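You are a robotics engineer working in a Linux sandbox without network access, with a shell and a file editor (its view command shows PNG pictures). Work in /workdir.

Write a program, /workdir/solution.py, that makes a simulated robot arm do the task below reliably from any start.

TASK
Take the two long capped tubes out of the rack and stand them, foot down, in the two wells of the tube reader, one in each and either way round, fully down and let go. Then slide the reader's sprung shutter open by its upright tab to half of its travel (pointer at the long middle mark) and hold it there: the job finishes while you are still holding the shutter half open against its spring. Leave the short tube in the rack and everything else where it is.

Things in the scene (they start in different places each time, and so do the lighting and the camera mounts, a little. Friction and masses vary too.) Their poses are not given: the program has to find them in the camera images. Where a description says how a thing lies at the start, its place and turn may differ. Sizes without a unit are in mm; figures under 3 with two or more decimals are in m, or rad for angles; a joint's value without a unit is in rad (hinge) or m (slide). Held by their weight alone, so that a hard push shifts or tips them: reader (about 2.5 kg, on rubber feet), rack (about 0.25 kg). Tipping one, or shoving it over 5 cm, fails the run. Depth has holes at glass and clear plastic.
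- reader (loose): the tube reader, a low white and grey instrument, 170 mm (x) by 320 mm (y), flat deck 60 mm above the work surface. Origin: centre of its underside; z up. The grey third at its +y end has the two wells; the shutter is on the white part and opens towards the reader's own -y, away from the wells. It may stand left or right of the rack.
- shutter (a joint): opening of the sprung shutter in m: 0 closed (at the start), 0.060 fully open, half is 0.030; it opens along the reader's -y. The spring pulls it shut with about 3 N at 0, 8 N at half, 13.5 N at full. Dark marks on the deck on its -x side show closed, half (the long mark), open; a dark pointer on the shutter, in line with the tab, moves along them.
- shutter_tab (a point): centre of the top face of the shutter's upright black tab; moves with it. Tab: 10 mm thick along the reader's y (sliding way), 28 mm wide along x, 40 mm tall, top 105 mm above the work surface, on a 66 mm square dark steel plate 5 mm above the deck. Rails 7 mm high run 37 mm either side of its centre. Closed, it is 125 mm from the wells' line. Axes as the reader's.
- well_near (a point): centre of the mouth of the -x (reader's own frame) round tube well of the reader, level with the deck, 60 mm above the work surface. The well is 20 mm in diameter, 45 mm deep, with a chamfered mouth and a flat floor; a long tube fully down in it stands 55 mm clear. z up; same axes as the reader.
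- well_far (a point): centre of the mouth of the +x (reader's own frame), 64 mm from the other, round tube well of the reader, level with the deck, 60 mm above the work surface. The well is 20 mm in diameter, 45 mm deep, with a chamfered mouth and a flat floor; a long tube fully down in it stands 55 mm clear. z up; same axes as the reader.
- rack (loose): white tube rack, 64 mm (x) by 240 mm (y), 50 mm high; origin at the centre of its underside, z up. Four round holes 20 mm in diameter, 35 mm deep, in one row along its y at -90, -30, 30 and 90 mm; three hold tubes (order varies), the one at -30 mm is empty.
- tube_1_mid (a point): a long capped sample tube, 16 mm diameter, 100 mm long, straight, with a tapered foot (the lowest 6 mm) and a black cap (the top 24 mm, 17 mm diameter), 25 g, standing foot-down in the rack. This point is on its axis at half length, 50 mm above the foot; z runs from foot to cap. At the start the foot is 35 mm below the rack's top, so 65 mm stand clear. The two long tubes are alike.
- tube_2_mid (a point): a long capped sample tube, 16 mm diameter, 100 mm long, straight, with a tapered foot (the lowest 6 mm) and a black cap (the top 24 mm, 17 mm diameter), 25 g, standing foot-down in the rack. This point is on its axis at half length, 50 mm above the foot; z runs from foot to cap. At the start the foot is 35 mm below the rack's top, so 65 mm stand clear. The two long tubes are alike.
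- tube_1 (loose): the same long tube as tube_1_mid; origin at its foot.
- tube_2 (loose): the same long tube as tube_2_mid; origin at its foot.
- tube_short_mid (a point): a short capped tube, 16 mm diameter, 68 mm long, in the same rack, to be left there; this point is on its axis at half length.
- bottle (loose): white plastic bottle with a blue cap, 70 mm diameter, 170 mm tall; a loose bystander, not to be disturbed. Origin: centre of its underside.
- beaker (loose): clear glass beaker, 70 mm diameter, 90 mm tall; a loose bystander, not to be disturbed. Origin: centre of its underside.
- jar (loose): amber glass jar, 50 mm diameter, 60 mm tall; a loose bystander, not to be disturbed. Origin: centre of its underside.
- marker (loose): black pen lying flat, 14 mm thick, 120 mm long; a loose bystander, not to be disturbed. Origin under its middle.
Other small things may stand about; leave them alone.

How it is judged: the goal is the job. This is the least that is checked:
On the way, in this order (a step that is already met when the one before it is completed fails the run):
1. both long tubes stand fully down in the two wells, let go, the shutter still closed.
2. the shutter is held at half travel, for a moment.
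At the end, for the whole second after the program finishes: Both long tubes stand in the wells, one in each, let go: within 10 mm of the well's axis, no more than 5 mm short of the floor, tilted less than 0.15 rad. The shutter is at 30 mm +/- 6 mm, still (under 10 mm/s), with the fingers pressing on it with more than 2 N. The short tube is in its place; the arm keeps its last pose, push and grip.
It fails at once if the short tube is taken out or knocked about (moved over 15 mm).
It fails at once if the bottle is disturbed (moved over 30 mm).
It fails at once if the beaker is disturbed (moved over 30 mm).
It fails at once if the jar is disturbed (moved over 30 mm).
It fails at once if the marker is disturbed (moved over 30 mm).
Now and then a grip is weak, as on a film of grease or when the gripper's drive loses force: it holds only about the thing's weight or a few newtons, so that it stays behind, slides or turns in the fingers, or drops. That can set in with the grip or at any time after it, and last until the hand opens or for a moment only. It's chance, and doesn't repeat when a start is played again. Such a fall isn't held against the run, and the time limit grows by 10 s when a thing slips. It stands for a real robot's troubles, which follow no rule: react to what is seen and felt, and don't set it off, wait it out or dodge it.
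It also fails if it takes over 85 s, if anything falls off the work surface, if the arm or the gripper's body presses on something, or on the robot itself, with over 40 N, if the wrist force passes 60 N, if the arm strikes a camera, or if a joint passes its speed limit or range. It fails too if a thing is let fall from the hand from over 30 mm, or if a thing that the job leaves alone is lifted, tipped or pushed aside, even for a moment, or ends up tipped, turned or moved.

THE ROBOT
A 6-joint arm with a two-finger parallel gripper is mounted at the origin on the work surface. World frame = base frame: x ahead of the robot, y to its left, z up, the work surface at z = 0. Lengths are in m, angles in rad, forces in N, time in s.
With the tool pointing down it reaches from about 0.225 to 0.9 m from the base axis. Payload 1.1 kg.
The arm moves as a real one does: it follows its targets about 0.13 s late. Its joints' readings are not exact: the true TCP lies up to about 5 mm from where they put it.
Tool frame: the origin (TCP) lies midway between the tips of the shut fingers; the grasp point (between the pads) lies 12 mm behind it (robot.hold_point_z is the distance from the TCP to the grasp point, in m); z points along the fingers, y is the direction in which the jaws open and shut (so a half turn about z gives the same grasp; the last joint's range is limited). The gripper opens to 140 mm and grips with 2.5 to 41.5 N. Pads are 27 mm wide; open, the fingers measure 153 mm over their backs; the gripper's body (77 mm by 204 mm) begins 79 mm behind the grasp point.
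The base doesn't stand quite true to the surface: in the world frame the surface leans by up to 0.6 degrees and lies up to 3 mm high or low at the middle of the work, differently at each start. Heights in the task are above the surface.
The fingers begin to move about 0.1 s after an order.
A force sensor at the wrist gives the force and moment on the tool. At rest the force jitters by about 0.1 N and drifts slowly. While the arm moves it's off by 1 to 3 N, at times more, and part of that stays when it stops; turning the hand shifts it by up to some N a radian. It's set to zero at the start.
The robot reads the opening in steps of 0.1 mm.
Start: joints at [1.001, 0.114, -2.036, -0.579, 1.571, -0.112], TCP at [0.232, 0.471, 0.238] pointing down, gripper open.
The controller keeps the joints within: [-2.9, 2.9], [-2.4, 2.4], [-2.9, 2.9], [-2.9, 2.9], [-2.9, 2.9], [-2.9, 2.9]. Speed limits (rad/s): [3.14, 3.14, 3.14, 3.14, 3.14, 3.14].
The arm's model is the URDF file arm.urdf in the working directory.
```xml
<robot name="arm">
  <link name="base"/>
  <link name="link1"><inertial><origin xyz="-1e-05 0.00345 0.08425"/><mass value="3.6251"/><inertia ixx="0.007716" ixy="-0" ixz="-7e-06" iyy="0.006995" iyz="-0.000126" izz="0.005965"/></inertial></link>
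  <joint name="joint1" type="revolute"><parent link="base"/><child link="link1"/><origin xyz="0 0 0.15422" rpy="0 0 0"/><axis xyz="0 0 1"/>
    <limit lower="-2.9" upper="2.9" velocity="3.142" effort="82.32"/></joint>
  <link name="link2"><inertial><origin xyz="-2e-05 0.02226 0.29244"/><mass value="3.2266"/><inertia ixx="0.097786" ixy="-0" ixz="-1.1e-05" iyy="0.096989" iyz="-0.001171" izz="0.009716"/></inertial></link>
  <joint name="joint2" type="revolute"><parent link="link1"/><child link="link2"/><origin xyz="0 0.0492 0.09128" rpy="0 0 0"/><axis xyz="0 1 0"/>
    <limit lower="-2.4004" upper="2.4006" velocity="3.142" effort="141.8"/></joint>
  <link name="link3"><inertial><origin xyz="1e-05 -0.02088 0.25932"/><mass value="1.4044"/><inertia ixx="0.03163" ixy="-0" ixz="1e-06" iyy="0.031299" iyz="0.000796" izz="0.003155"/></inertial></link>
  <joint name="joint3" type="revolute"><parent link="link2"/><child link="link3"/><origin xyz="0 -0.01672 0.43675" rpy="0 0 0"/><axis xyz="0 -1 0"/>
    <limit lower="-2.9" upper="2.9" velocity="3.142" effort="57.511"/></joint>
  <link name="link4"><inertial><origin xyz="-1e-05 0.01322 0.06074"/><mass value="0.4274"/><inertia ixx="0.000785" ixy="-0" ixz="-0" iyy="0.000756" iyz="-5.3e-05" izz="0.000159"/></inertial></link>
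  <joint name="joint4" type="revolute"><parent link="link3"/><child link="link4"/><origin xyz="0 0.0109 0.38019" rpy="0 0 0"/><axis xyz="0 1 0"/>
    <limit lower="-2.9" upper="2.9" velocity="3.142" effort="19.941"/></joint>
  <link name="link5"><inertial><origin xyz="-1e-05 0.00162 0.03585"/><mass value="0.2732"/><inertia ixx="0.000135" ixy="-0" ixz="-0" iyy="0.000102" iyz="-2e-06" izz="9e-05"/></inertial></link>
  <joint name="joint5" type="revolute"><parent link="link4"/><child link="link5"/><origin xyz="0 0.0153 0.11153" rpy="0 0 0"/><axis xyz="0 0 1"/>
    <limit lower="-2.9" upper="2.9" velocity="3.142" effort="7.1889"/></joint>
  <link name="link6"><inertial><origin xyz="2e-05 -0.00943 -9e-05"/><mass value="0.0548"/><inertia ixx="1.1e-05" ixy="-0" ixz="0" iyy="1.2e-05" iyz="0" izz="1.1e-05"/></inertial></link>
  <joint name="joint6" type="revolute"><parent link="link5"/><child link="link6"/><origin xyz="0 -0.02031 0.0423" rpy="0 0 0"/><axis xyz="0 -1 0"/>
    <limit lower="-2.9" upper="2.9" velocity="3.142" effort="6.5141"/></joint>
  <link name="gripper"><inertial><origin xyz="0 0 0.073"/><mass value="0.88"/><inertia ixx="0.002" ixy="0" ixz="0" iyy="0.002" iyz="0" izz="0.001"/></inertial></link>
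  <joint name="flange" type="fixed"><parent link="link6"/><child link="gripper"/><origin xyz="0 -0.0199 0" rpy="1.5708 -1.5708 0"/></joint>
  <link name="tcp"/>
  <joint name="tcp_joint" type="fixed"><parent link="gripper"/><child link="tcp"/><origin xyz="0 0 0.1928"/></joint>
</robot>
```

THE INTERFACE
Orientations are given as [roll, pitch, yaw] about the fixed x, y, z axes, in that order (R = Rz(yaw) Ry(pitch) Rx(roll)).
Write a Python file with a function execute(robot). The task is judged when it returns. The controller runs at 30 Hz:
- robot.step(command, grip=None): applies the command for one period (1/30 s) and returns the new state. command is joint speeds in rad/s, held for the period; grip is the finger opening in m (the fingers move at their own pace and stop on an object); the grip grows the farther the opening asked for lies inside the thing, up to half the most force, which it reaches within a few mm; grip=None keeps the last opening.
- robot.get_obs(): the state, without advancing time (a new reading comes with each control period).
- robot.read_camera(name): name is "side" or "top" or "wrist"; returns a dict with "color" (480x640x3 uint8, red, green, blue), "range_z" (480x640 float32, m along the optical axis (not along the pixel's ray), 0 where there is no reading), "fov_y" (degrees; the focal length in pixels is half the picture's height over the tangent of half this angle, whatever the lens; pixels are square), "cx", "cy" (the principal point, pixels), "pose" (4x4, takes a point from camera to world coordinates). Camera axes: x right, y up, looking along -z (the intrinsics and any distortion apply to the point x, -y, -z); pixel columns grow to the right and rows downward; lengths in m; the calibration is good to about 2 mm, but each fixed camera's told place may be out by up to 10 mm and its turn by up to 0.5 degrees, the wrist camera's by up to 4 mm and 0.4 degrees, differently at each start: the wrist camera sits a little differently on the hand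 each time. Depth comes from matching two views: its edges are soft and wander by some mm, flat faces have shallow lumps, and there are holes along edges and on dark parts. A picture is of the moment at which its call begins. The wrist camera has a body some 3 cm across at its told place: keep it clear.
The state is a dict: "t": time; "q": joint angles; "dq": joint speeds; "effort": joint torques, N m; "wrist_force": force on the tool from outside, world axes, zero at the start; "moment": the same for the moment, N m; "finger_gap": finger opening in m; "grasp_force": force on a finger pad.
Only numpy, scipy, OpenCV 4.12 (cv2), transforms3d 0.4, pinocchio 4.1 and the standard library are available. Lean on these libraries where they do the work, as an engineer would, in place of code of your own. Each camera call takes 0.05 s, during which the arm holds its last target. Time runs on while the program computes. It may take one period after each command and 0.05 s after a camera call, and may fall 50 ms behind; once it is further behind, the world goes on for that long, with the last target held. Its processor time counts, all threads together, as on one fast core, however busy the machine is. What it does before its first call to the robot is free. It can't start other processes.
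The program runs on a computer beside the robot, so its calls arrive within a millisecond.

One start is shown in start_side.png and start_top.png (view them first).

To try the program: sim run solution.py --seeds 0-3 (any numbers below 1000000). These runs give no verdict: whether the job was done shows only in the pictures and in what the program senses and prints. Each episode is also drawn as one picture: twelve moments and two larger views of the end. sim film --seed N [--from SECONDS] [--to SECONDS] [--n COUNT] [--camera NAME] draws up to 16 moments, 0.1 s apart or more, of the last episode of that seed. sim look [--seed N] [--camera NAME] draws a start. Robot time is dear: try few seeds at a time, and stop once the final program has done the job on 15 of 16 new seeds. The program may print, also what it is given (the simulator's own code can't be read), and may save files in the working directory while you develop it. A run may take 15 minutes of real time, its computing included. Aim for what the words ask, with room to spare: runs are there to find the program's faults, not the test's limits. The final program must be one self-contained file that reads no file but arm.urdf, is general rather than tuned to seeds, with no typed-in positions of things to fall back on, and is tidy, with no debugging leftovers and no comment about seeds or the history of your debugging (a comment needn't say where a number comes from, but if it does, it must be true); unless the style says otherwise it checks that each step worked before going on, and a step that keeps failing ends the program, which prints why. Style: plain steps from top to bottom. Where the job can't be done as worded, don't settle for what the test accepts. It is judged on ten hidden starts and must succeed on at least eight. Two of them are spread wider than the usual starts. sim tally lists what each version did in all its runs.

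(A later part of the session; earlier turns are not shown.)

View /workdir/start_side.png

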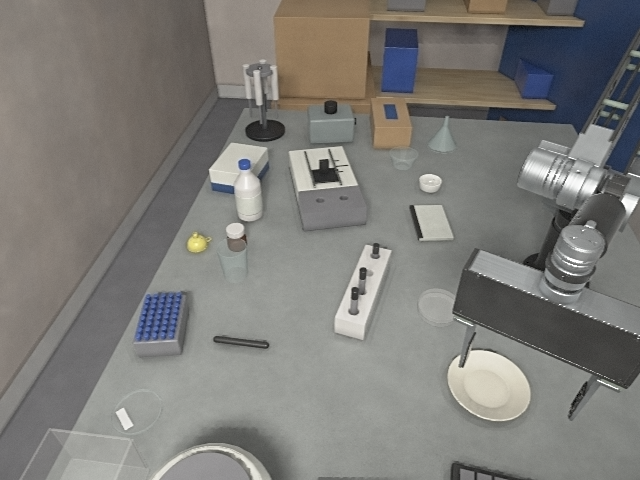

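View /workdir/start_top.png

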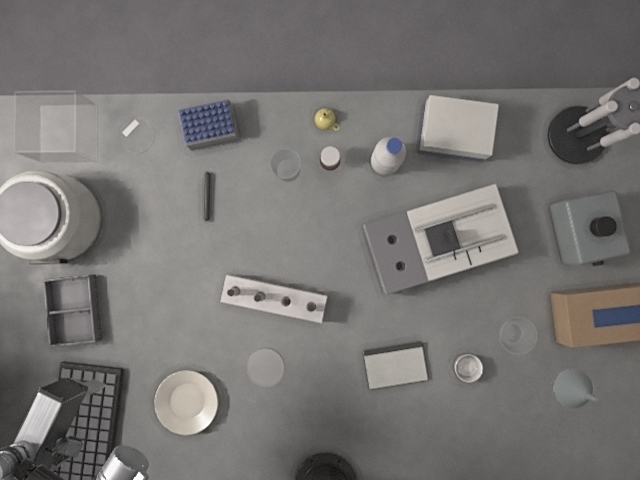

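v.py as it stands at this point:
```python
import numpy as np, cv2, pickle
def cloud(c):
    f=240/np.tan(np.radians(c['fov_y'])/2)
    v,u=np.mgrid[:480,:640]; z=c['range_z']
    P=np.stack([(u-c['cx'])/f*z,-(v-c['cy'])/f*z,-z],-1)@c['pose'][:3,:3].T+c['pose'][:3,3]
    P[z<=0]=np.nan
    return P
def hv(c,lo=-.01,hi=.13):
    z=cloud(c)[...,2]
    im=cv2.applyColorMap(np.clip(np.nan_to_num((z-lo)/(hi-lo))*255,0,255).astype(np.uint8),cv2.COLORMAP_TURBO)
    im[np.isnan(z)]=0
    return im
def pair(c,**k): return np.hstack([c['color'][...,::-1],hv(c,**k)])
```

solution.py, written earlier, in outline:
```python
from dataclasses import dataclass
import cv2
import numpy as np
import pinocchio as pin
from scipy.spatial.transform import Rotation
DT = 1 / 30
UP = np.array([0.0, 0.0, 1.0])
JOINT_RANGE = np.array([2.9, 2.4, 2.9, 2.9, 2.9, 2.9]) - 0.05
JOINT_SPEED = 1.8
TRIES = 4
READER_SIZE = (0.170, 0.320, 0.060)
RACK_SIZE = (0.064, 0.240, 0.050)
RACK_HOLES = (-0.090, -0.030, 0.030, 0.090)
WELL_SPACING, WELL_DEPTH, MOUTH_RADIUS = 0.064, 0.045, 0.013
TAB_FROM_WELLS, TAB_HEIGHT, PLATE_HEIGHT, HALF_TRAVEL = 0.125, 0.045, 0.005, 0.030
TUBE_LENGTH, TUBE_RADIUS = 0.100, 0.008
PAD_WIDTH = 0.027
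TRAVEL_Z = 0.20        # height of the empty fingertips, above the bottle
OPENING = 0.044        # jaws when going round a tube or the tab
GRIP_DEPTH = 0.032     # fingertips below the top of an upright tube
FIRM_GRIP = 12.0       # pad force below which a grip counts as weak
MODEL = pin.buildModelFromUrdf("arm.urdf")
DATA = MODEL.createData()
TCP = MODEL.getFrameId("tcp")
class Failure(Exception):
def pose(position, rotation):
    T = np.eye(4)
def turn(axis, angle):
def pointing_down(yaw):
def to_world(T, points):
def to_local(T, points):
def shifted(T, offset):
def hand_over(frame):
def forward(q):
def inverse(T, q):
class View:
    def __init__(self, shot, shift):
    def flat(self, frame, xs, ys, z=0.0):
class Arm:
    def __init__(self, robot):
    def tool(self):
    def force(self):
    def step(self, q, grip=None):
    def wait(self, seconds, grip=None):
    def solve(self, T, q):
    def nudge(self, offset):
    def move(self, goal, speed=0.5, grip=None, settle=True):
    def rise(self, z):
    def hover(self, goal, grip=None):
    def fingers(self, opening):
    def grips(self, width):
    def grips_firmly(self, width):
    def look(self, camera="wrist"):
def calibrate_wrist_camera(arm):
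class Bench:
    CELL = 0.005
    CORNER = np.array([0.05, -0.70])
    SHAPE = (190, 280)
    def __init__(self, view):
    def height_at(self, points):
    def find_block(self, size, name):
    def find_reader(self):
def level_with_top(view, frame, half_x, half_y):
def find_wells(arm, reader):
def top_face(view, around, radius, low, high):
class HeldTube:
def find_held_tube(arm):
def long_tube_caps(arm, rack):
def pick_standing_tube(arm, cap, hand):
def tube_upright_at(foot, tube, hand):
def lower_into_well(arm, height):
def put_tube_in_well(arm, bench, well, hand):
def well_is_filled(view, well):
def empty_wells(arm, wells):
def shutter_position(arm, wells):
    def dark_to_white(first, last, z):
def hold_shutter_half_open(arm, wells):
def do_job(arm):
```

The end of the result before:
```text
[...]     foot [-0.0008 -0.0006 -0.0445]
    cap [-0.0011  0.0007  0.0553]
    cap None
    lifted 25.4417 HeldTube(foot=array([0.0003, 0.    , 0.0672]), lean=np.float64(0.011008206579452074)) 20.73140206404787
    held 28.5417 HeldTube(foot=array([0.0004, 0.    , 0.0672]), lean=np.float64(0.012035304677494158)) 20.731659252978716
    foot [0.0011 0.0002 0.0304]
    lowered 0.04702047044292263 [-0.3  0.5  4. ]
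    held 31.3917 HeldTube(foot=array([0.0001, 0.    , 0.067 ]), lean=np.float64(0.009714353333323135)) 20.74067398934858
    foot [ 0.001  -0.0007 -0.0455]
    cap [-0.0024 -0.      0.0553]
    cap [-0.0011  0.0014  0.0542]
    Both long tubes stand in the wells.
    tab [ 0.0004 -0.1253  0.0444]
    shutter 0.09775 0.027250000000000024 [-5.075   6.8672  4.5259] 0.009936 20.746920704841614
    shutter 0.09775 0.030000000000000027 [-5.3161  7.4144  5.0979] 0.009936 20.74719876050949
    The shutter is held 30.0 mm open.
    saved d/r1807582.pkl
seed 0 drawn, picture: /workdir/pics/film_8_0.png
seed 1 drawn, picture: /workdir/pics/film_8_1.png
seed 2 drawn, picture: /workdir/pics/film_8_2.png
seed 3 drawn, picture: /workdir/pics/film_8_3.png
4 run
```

```bash
cd /workdir; ls -la d; cat > t5.py <<'E'
from solution import *
import pickle,sys
np.set_printoptions(precision=2,suppress=True,linewidth=200)
pics,log=pickle.load(open(sys.argv[1],'rb'))
t0,t1,n=map(float,sys.argv[2:5]);T0=None
for o,g in [x for x in log if t0<x[0]['t']<t1][::int(n)]:
    T=forward(o['q'])
    if T0 is None:T0=T;f0=o['wrist_force'];m0=o['moment']
    print(f"{o['t']:.2f}",to_local(T0,T[:3,3])*1e3,pin.log3(T0[:3,:3].T@T[:3,:3])*1e3,(o['wrist_force']-f0)@T[:3,:3],(o['moment']-m0)@T[:3,:3],round(o['finger_gap']*1e3,1),round(o['grasp_force'],1))
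E
python t5.py d/r1808510.pkl 34.2 40 3; echo; python t5.py d/r1808510.pkl 13 17 3;echo; python t5.py d/r1810276.pkl 36.7 42 3
```

View /workdir/pics/film_8_0.png

```text
total 264784
drwxr-xr-x 2 agent agent     4096 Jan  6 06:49 .
drwxr-xr-x 4 agent agent     4096 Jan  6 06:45 ..
-rw-r--r-- 1 agent agent 21731053 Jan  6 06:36 a0.pkl
-rw-r--r-- 1 agent agent 26072136 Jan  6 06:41 a1.pkl
-rw-r--r-- 1 agent agent 47771760 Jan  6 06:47 r1807582.pkl
-rw-r--r-- 1 agent agent 47746336 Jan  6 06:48 r1808510.pkl
-rw-r--r-- 1 agent agent 47776208 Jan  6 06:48 r1810276.pkl
-rw-r--r-- 1 agent agent 67108864 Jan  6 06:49 r1815749.pkl
-rw-r--r-- 1 agent agent  6452786 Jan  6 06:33 s0.pkl
-rw-r--r-- 1 agent agent  6452786 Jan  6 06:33 s1.pkl
34.21 [0. 0. 0.] [ 0.  0. -0.] [0. 0. 0.] [0. 0. 0.] 9.9 12.3
34.31 [ 0.04  0.06 -0.  ] [0.1  0.11 0.13] [-0.58 -4.83  2.24] [ 1.09 -0.33  0.02] 9.9 20.7
34.41 [0.04 0.06 0.02] [0.17 0.13 0.17] [-0.82 -4.71  2.17] [ 1.   -0.38  0.01] 9.9 20.7
34.51 [0.05 0.05 0.02] [0.24 0.14 0.15] [-1.27 -4.66  2.38] [ 1.02 -0.51 -0.  ] 9.9 20.7
34.61 [0.1  0.13 0.06] [ 1.82  0.13 -0.22] [-3.6  -8.15 -0.74] [ 1.73 -0.98  0.02] 9.9 20.7
34.71 [0.15 1.17 0.1 ] [ 3.62 -0.16 -1.33] [ -5.67 -11.35  -2.69] [ 2.37 -1.4   0.06] 9.9 20.7
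34.81 [0.16 4.63 0.12] [ 3.6  -0.14 -1.34] [ -6.25 -12.27  -3.85] [ 2.5  -1.6   0.05] 9.9 20.7
34.91 [0.17 8.95 0.14] [ 3.72 -0.16 -1.31] [ -6.41 -12.77  -4.61] [ 2.69 -1.65  0.04] 9.9 20.7
35.01 [ 0.18 13.61  0.16] [ 3.91 -0.28 -1.37] [ -7.31 -13.4   -5.31] [ 2.86 -1.74  0.05] 9.9 20.7
35.11 [ 0.19 18.13  0.18] [ 4.27 -0.29 -1.47] [ -7.33 -14.48  -6.2 ] [ 3.   -1.86  0.04] 9.9 20.7
35.21 [ 0.19 22.04  0.2 ] [ 4.53 -0.33 -1.5 ] [ -7.93 -15.08  -6.5 ] [ 3.13 -1.93  0.05] 9.9 20.7
35.31 [ 0.21 24.88  0.2 ] [ 4.72 -0.33 -1.53] [ -7.86 -15.48  -6.99] [ 3.22 -1.97  0.04] 9.9 20.7
35.41 [ 0.21 26.48  0.22] [ 4.85 -0.38 -1.6 ] [ -7.94 -15.92  -7.25] [ 3.26 -2.    0.05] 9.9 20.7
35.51 [ 0.22 27.04  0.2 ] [ 4.91 -0.37 -1.69] [ -8.3  -15.87  -7.31] [ 3.29 -2.01  0.06] 9.9 20.7
35.61 [ 0.22 27.08  0.2 ] [ 4.97 -0.42 -1.77] [ -8.21 -15.99  -7.19] [ 3.29 -2.    0.06] 9.9 20.7
35.71 [ 0.22 27.09  0.2 ] [ 4.96 -0.41 -1.83] [ -8.33 -15.91  -7.25] [ 3.3  -2.02  0.07] 9.9 20.7
35.81 [ 0.23 27.09  0.19] [ 4.94 -0.41 -1.84] [ -8.17 -15.98  -7.2 ] [ 3.27 -2.01  0.07] 9.9 20.7
35.91 [ 0.22 27.09  0.2 ] [ 4.97 -0.42 -1.83] [ -8.26 -16.01  -7.23] [ 3.29 -2.02  0.06] 9.9 20.7
36.01 [ 0.21 27.09  0.2 ] [ 4.97 -0.43 -1.82] [ -8.4  -16.1   -7.06] [ 3.28 -2.01  0.06] 9.9 20.7
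36.11 [ 0.21 27.08  0.22] [ 5.   -0.46 -1.83] [ -8.25 -15.94  -7.18] [ 3.29 -2.01  0.08] 9.9 20.7
36.21 [ 0.22 27.08  0.21] [ 4.97 -0.44 -1.84] [ -8.11 -15.85  -7.14] [ 3.29 -2.01  0.06] 9.9 20.7
36.36 [ 0.22 27.08  0.2 ] [ 4.98 -0.42 -1.83] [ -8.28 -16.08  -7.21] [ 3.28 -2.03  0.06] 9.9 20.7
36.46 [ 0.23 27.06  0.21] [ 4.99 -0.45 -1.87] [ -8.26 -16.01  -7.33] [ 3.28 -2.01  0.05] 9.9 20.7
36.56 [ 0.22 27.5   0.22] [ 5.17 -0.56 -2.13] [ -8.38 -16.56  -7.07] [ 3.34 -2.03  0.07] 9.9 20.7
36.66 [ 0.24 29.33  0.2 ] [ 5.16 -0.56 -2.07] [ -8.8  -16.27  -7.82] [ 3.39 -2.1   0.06] 9.9 20.7
36.76 [ 0.23 30.33  0.22] [ 5.15 -0.48 -1.83] [ -8.64 -16.44  -7.89] [ 3.39 -2.09  0.06] 9.9 20.7
36.86 [ 0.23 30.43  0.23] [ 5.19 -0.5  -1.9 ] [ -8.43 -16.49  -7.68] [ 3.4  -2.08  0.08] 9.9 20.7
36.96 [ 0.24 30.43  0.21] [ 5.18 -0.48 -1.94] [ -8.37 -16.62  -7.91] [ 3.41 -2.09  0.08] 9.9 20.7
37.06 [ 0.24 30.42  0.21] [ 5.18 -0.5  -1.97] [ -8.54 -16.55  -7.82] [ 3.4  -2.07  0.08] 9.9 20.7
37.16 [ 0.23 30.42  0.22] [ 5.2  -0.52 -1.97] [ -8.59 -16.6   -7.94] [ 3.4  -2.09  0.06] 9.9 20.7
37.26 [ 0.24 30.42  0.21] [ 5.19 -0.48 -1.96] [ -8.55 -16.67  -7.75] [ 3.4  -2.08  0.05] 9.9 20.7
37.36 [ 0.24 30.44  0.2 ] [ 5.16 -0.49 -1.95] [ -8.57 -16.56  -7.87] [ 3.41 -2.09  0.07] 9.9 20.7
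37.51 [ 0.24 30.43  0.22] [ 5.18 -0.48 -1.97] [ -8.55 -16.35  -7.73] [ 3.42 -2.08  0.08] 9.9 20.7

13.01 [0. 0. 0.] [ 0.  0. -0.] [0. 0. 0.] [0. 0. 0.] 15.9 20.7
13.11 [ 0.8   0.45 -0.31] [-1.85  3.29  0.01] [ 0.19 -0.53 -0.61] [ 0.01 -0.02 -0.02] 15.9 20.7
13.21 [ 0.94  0.53 -0.51] [-2.19  3.94  0.02] [ 0.16 -0.34 -0.86] [ 0.   -0.   -0.03] 15.9 20.7
13.36 [ 1.06  0.62 -0.77] [-2.68  4.61  0.01] [ 0.29 -0.34 -0.65] [-0.01 -0.01 -0.02] 15.9 20.7
13.46 [ 1.83  1.09 -0.59] [-4.55  7.68  0.04] [ 0.33 -0.25 -1.45] [ 0.01 -0.   -0.02] 15.9 20.7
13.56 [2.02 1.31 5.56] [-4.94  7.56  0.04] [ 0.19 -0.12 -1.45] [ 0.01  0.   -0.03] 15.9 20.7
13.66 [ 1.02  0.91 15.74] [-2.75  2.26  0.02] [ 0.67 -0.17 -0.31] [-0.   -0.   -0.02] 15.9 20.7
13.76 [ 0.33  0.57 21.84] [-1.08 -1.48  0.2 ] [ 0.34 -0.36 -0.06] [ 0.    0.   -0.02] 15.9 20.7
13.86 [ 0.79  0.61 22.17] [-1.86 -0.13  0.02] [ 0.55 -0.46 -0.48] [-0.01  0.02 -0.01] 15.9 20.7
13.96 [ 0.92  0.53 22.12] [-2.04  0.19 -0.08] [ 0.18 -0.5  -0.46] [ 0.01 -0.   -0.01] 15.9 20.7
14.06 [ 0.97  0.48 22.12] [-2.12  0.32 -0.12] [ 0.34 -0.46 -0.27] [-0.   -0.01 -0.02] 15.9 20.7
14.16 [ 1.71  0.83 21.9 ] [-3.68  3.26 -0.14] [ 0.47 -0.46 -1.14] [ 0.    0.01 -0.02] 15.9 20.7
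14.26 [ 1.71  0.83 24.11] [-3.71  3.29 -0.14] [ 0.06 -0.07 -1.03] [ 0.01 -0.01 -0.02] 15.9 20.7
14.36 [ 1.36  0.65 27.32] [-2.99  1.96 -0.1 ] [-0.04 -0.39 -0.72] [-0.01  0.   -0.01] 15.9 20.7
14.46 [ 1.27  0.61 30.14] [-2.78  1.43 -0.14] [ 0.22 -0.71 -0.3 ] [ 0.01  0.01 -0.03] 16.3 7.2
14.56 [ 1.27  0.61 32.73] [-2.71  1.33 -0.09] [ 0.33 -0.65 -0.5 ] [-0.    0.   -0.01] 16.3 6.1
14.66 [ 1.29  0.63 35.26] [-2.72  1.34 -0.08] [ 0.36 -0.34 -0.64] [ 0.02 -0.01 -0.02] 16.3 6.1
14.76 [ 1.43  0.68 38.21] [-2.98  1.81 -0.12] [ 0.49 -0.5  -0.71] [ 0.   -0.01 -0.03] 16.3 6.1
14.86 [ 1.5   0.75 42.97] [-3.13  2.05 -0.09] [ 0.34 -0.29 -1.13] [ 0.    0.01 -0.03] 16.3 6.1
14.96 [ 1.32  0.63 49.19] [-2.67  1.22 -0.14] [ 0.07 -0.04 -0.42] [ 0.02  0.02 -0.02] 16.3 6.1
15.06 [ 1.24  0.59 55.44] [-2.41  0.77 -0.11] [ 0.49 -0.52 -0.65] [ 0.01  0.01 -0.01] 16.3 6.1
15.16 [ 1.3   0.64 61.38] [-2.47  0.87 -0.1 ] [ 0.23 -0.34 -0.53] [-0.   -0.   -0.02] 16.3 6.1
15.26 [ 1.15  0.56 66.58] [-2.12  0.18 -0.09] [ 0.35 -0.54 -0.09] [-0.01 -0.02 -0.02] 16.3 6.1
15.36 [ 1.16  0.57 69.33] [-2.13  0.21 -0.08] [ 0.34 -0.15 -0.46] [ 0.02  0.02 -0.03] 16.3 6.1
15.46 [ 1.43  0.71 70.33] [-2.66  1.23 -0.09] [ 0.27 -0.21 -0.72] [ 0.01 -0.01 -0.01] 16.3 6.1
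15.56 [ 1.57  0.78 71.26] [-2.97  1.79  0.  ] [ 0.18 -0.2  -0.65] [ 0.01 -0.01 -0.01] 16.3 6.1
15.66 [ 1.55  0.77 72.49] [-2.93  1.72  0.02] [ 0.21 -0.45 -0.51] [-0.   -0.01 -0.03] 16.3 6.1
15.76 [ 1.55  0.77 73.75] [-2.92  1.67  0.01] [ 0.17 -0.6  -1.29] [ 0.01 -0.   -0.03] 16.3 6.1
15.86 [ 1.74  0.86 74.77] [-3.15  2.14 -0.02] [ 0.   -0.5  -1.46] [-0.01  0.   -0.02] 16.3 6.1
15.96 [ 1.66  0.84 76.09] [-3.01  1.87  0.04] [ 0.05 -0.37 -1.65] [-0.   -0.01 -0.01] 16.2 6.1
16.06 [ 1.57  0.79 77.41] [-2.85  1.61 -0.01] [ 0.09 -0.07 -1.28] [-0.01  0.   -0.01] 16.2 6.1
16.16 [ 1.43  0.71 78.46] [-2.6   1.07  0.01] [ 0.24 -0.35 -1.31] [-0.01 -0.01 -0.01] 16.2 6.1
16.31 [ 1.44  0.71 78.6 ] [-2.61  1.09  0.01] [ 0.15 -0.28 -1.31] [ 0.    0.   -0.02] 16.2 6.1
16.41 [ 1.42  0.71 78.62] [-2.62  1.06  0.  ] [ 0.11 -0.29 -1.04] [ 0.02  0.   -0.02] 18.7 0.0
16.51 [ 1.34  0.67 78.68] [-2.53  0.93  0.  ] [ 0.12 -0.23 -0.91] [-0.    0.   -0.02] 36.2 0.0
16.61 [ 1.35  0.67 78.66] [-2.55  0.94  0.01] [ 0.16 -0.34 -0.96] [ 0. -0.  0.] 43.1 0.0
16.71 [ 1.36  0.67 78.67] [-2.52  0.95  0.01] [ 0.24 -0.36 -0.79] [0.01 0.01 0.  ] 43.8 0.0
16.81 [ 1.35  0.68 78.67] [-2.51  0.96  0.04] [ 0.19 -0.46 -1.  ] [ 0.01 -0.01 -0.02] 44.0 0.0
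16.91 [ 1.32  0.67 78.63] [-2.51  0.93  0.04] [ 0.23 -0.21 -0.5 ] [ 0.    0.01 -0.03] 44.0 0.0

36.73 [0. 0. 0.] [ 0.  0. -0.] [0. 0. 0.] [0. 0. 0.] 16.8 0.0
36.83 [-0.06 -0.39 -0.05] [ 1.54 -0.37 -0.27] [ 1.97 -2.57  4.2 ] [ 0.71  0.38 -0.04] 9.9 20.7
36.93 [-0.05 -0.4  -0.08] [ 1.56 -0.31 -0.3 ] [ 1.85 -2.68  4.17] [ 0.7   0.41 -0.07] 9.9 20.7
37.03 [-0.05 -0.39 -0.08] [ 1.49 -0.28 -0.31] [ 1.72 -3.05  4.22] [ 0.8   0.37 -0.04] 9.9 20.7
37.13 [ 0.01 -0.17 -0.06] [ 1.56 -0.48 -0.82] [ 0.16 -3.63  3.29] [ 0.86 -0.01 -0.06] 9.9 20.7
37.23 [-0.01  1.53 -0.04] [ 1.25 -0.6  -1.  ] [ 0.47 -4.05  4.28] [ 0.94  0.15 -0.02] 9.9 20.7
37.33 [ 0.01  4.73 -0.01] [ 1.05 -0.39 -0.83] [ 1.26 -4.75  4.93] [ 1.05  0.29 -0.03] 9.9 20.7
37.43 [0.05 9.01 0.  ] [ 0.94 -0.32 -0.55] [ 1.42 -5.13  6.27] [ 1.23  0.41 -0.04] 9.9 20.7
37.53 [ 0.1  13.78  0.03] [ 0.99 -0.33 -0.35] [ 2.15 -5.98  7.22] [ 1.41  0.57 -0.03] 9.9 20.7
37.63 [ 0.12 18.53  0.07] [ 1.07 -0.35 -0.28] [ 3.09 -6.92  8.2 ] [ 1.55  0.69 -0.03] 9.9 20.7
37.73 [-0.09 22.66  0.13] [ 1.5  -0.87 -0.36] [ 1.71 -7.41  8.01] [ 1.67  0.44 -0.02] 9.9 20.7
37.83 [-0.4  25.86  0.15] [ 1.83 -1.39 -0.46] [ 1.25 -7.54  7.24] [1.68 0.29 0.  ] 9.9 20.7
37.93 [-0.59 27.91  0.17] [ 1.89 -1.67 -0.58] [ 0.42 -7.31  6.76] [1.66 0.21 0.01] 9.9 20.7
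38.03 [-0.66 28.83  0.2 ] [ 1.86 -1.75 -0.68] [ 0.4  -7.35  7.04] [1.68 0.21 0.04] 9.9 20.7
38.13 [-0.66 28.96  0.18] [ 2.   -1.7  -0.79] [ 0.53 -7.6   7.05] [1.69 0.21 0.02] 9.9 20.7
38.23 [-0.67 28.97  0.19] [ 2.   -1.71 -0.85] [ 0.55 -7.3   7.16] [1.69 0.21 0.04] 9.9 20.7
38.33 [-0.66 28.97  0.2 ] [ 1.96 -1.71 -0.88] [ 0.51 -7.5   7.16] [1.69 0.21 0.04] 9.9 20.7
38.43 [-0.69 28.96  0.2 ] [ 1.98 -1.73 -0.95] [ 0.58 -7.57  7.06] [1.71 0.22 0.03] 9.9 20.7
38.53 [-0.66 28.97  0.18] [ 1.99 -1.68 -0.89] [ 0.58 -7.5   7.13] [1.7  0.21 0.04] 9.9 20.7
38.63 [-0.65 28.97  0.19] [ 1.99 -1.69 -0.89] [ 0.56 -7.61  7.03] [1.7  0.22 0.05] 9.9 20.7
38.73 [-0.65 28.98  0.19] [ 1.98 -1.7  -0.86] [ 0.49 -7.73  7.01] [1.7  0.22 0.04] 9.9 20.7
38.88 [-0.66 28.98  0.18] [ 1.99 -1.71 -0.89] [ 0.48 -7.64  7.06] [1.7  0.23 0.03] 9.9 20.7
38.98 [-0.66 28.96  0.18] [ 2.02 -1.68 -0.92] [ 0.55 -7.54  7.08] [1.7  0.22 0.04] 9.9 20.7
39.08 [-0.66 29.    0.18] [ 2.03 -1.69 -1.02] [ 0.54 -7.75  7.07] [1.7  0.21 0.03] 9.9 20.7
39.18 [-0.66 29.67  0.19] [ 2.08 -1.64 -1.07] [ 0.65 -7.96  7.25] [1.74 0.24 0.05] 9.9 20.7
39.28 [-0.66 30.29  0.2 ] [ 2.04 -1.69 -0.88] [ 0.75 -7.69  7.69] [1.72 0.29 0.03] 9.9 20.7
39.38 [-0.65 30.4   0.2 ] [ 2.08 -1.72 -0.9 ] [ 0.79 -7.69  7.39] [1.73 0.28 0.04] 9.9 20.7
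39.48 [-0.66 30.41  0.21] [ 2.06 -1.71 -0.95] [ 0.73 -7.66  7.53] [1.74 0.27 0.03] 9.9 20.7
39.58 [-0.65 30.39  0.2 ] [ 2.07 -1.69 -0.94] [ 0.74 -7.65  7.4 ] [1.76 0.26 0.05] 9.9 20.7
39.68 [-0.67 30.4   0.2 ] [ 2.08 -1.7  -0.97] [ 0.71 -7.72  7.48] [1.76 0.24 0.05] 9.9 20.7
39.78 [-0.65 30.41  0.2 ] [ 2.07 -1.69 -0.93] [ 0.78 -7.69  7.52] [1.76 0.28 0.06] 9.9 20.7
39.88 [-0.66 30.4   0.2 ] [ 2.08 -1.71 -0.94] [ 0.81 -7.83  7.5 ] [1.76 0.25 0.07] 9.9 20.7
39.98 [-0.65 30.4   0.2 ] [ 2.07 -1.67 -0.94] [ 0.9  -7.65  7.53] [1.76 0.27 0.04] 9.9 20.7
40.13 [-0.64 30.41  0.21] [ 2.05 -1.68 -0.94] [ 0.79 -7.7   7.55] [1.75 0.25 0.06] 9.9 20.7
```

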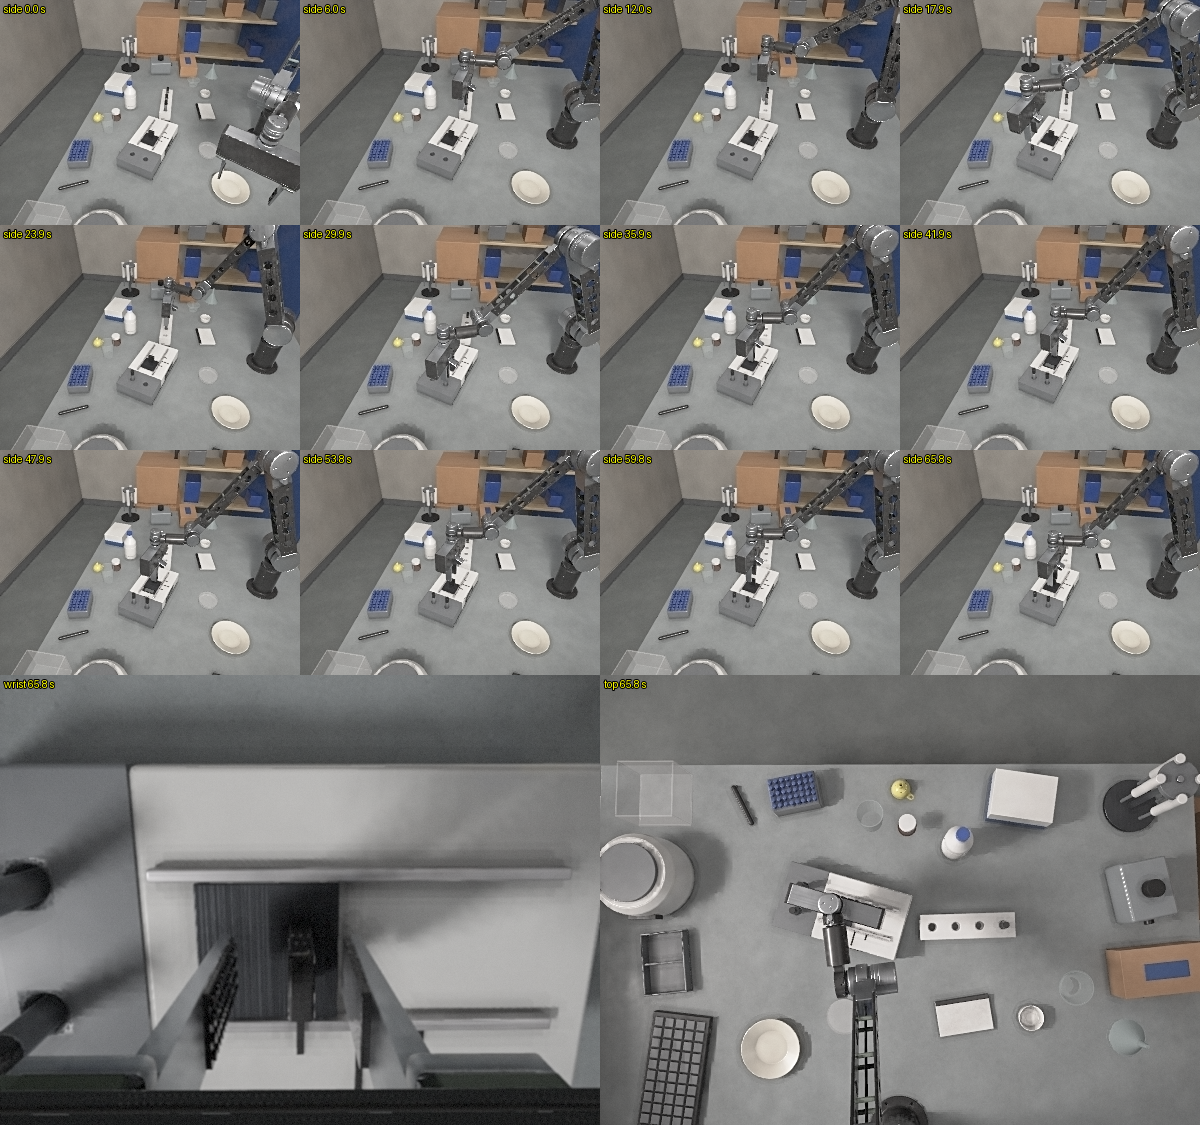

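```bash
cd /workdir; rm d/r1815749.pkl; python -c "
from v import *
ims=[]
for f in ['r1807582','r1810276']:
    p,log=pickle.load(open(f'd/{f}.pkl','rb'))
    ims.append(np.hstack([p[i]['color'][...,::-1] for i in(-4,-3,-1)]))
cv2.imwrite('m.png',np.vstack(ims))"
cat > t6.py <<'E'
exec(open('t1.py').read().split('w=rd')[0])
c=d['reader'];g=rect(c,rd[1],rd[2],.0628,800,.0005).mean(2)
z=cloud(c).reshape(-1,3);ex=np.array([np.cos(rd[2]),np.sin(rd[2])]);ey=np.array([-ex[1],ex[0]])
m=(abs(z[:,2]-.0628)<.004)&(abs((z[:,:2]-rd[1])@ex)<.06);print(np.percentile((z[m,:2]-rd[1])@ey,[.1,99.9]),(np.array([.5628,-.0848])-rd[1])@ey)
gr=np.gradient(g[260:290].mean(0));print([(400-i)*.0005 for i in(gr.argmax(),gr.argmin())])
E
python t6.py
```

View /workdir/m.png

```text
[-0.1739  0.2193] 0.09464005928551629
[np.float64(0.043000000000000003), np.float64(-0.17450000000000002)]
```

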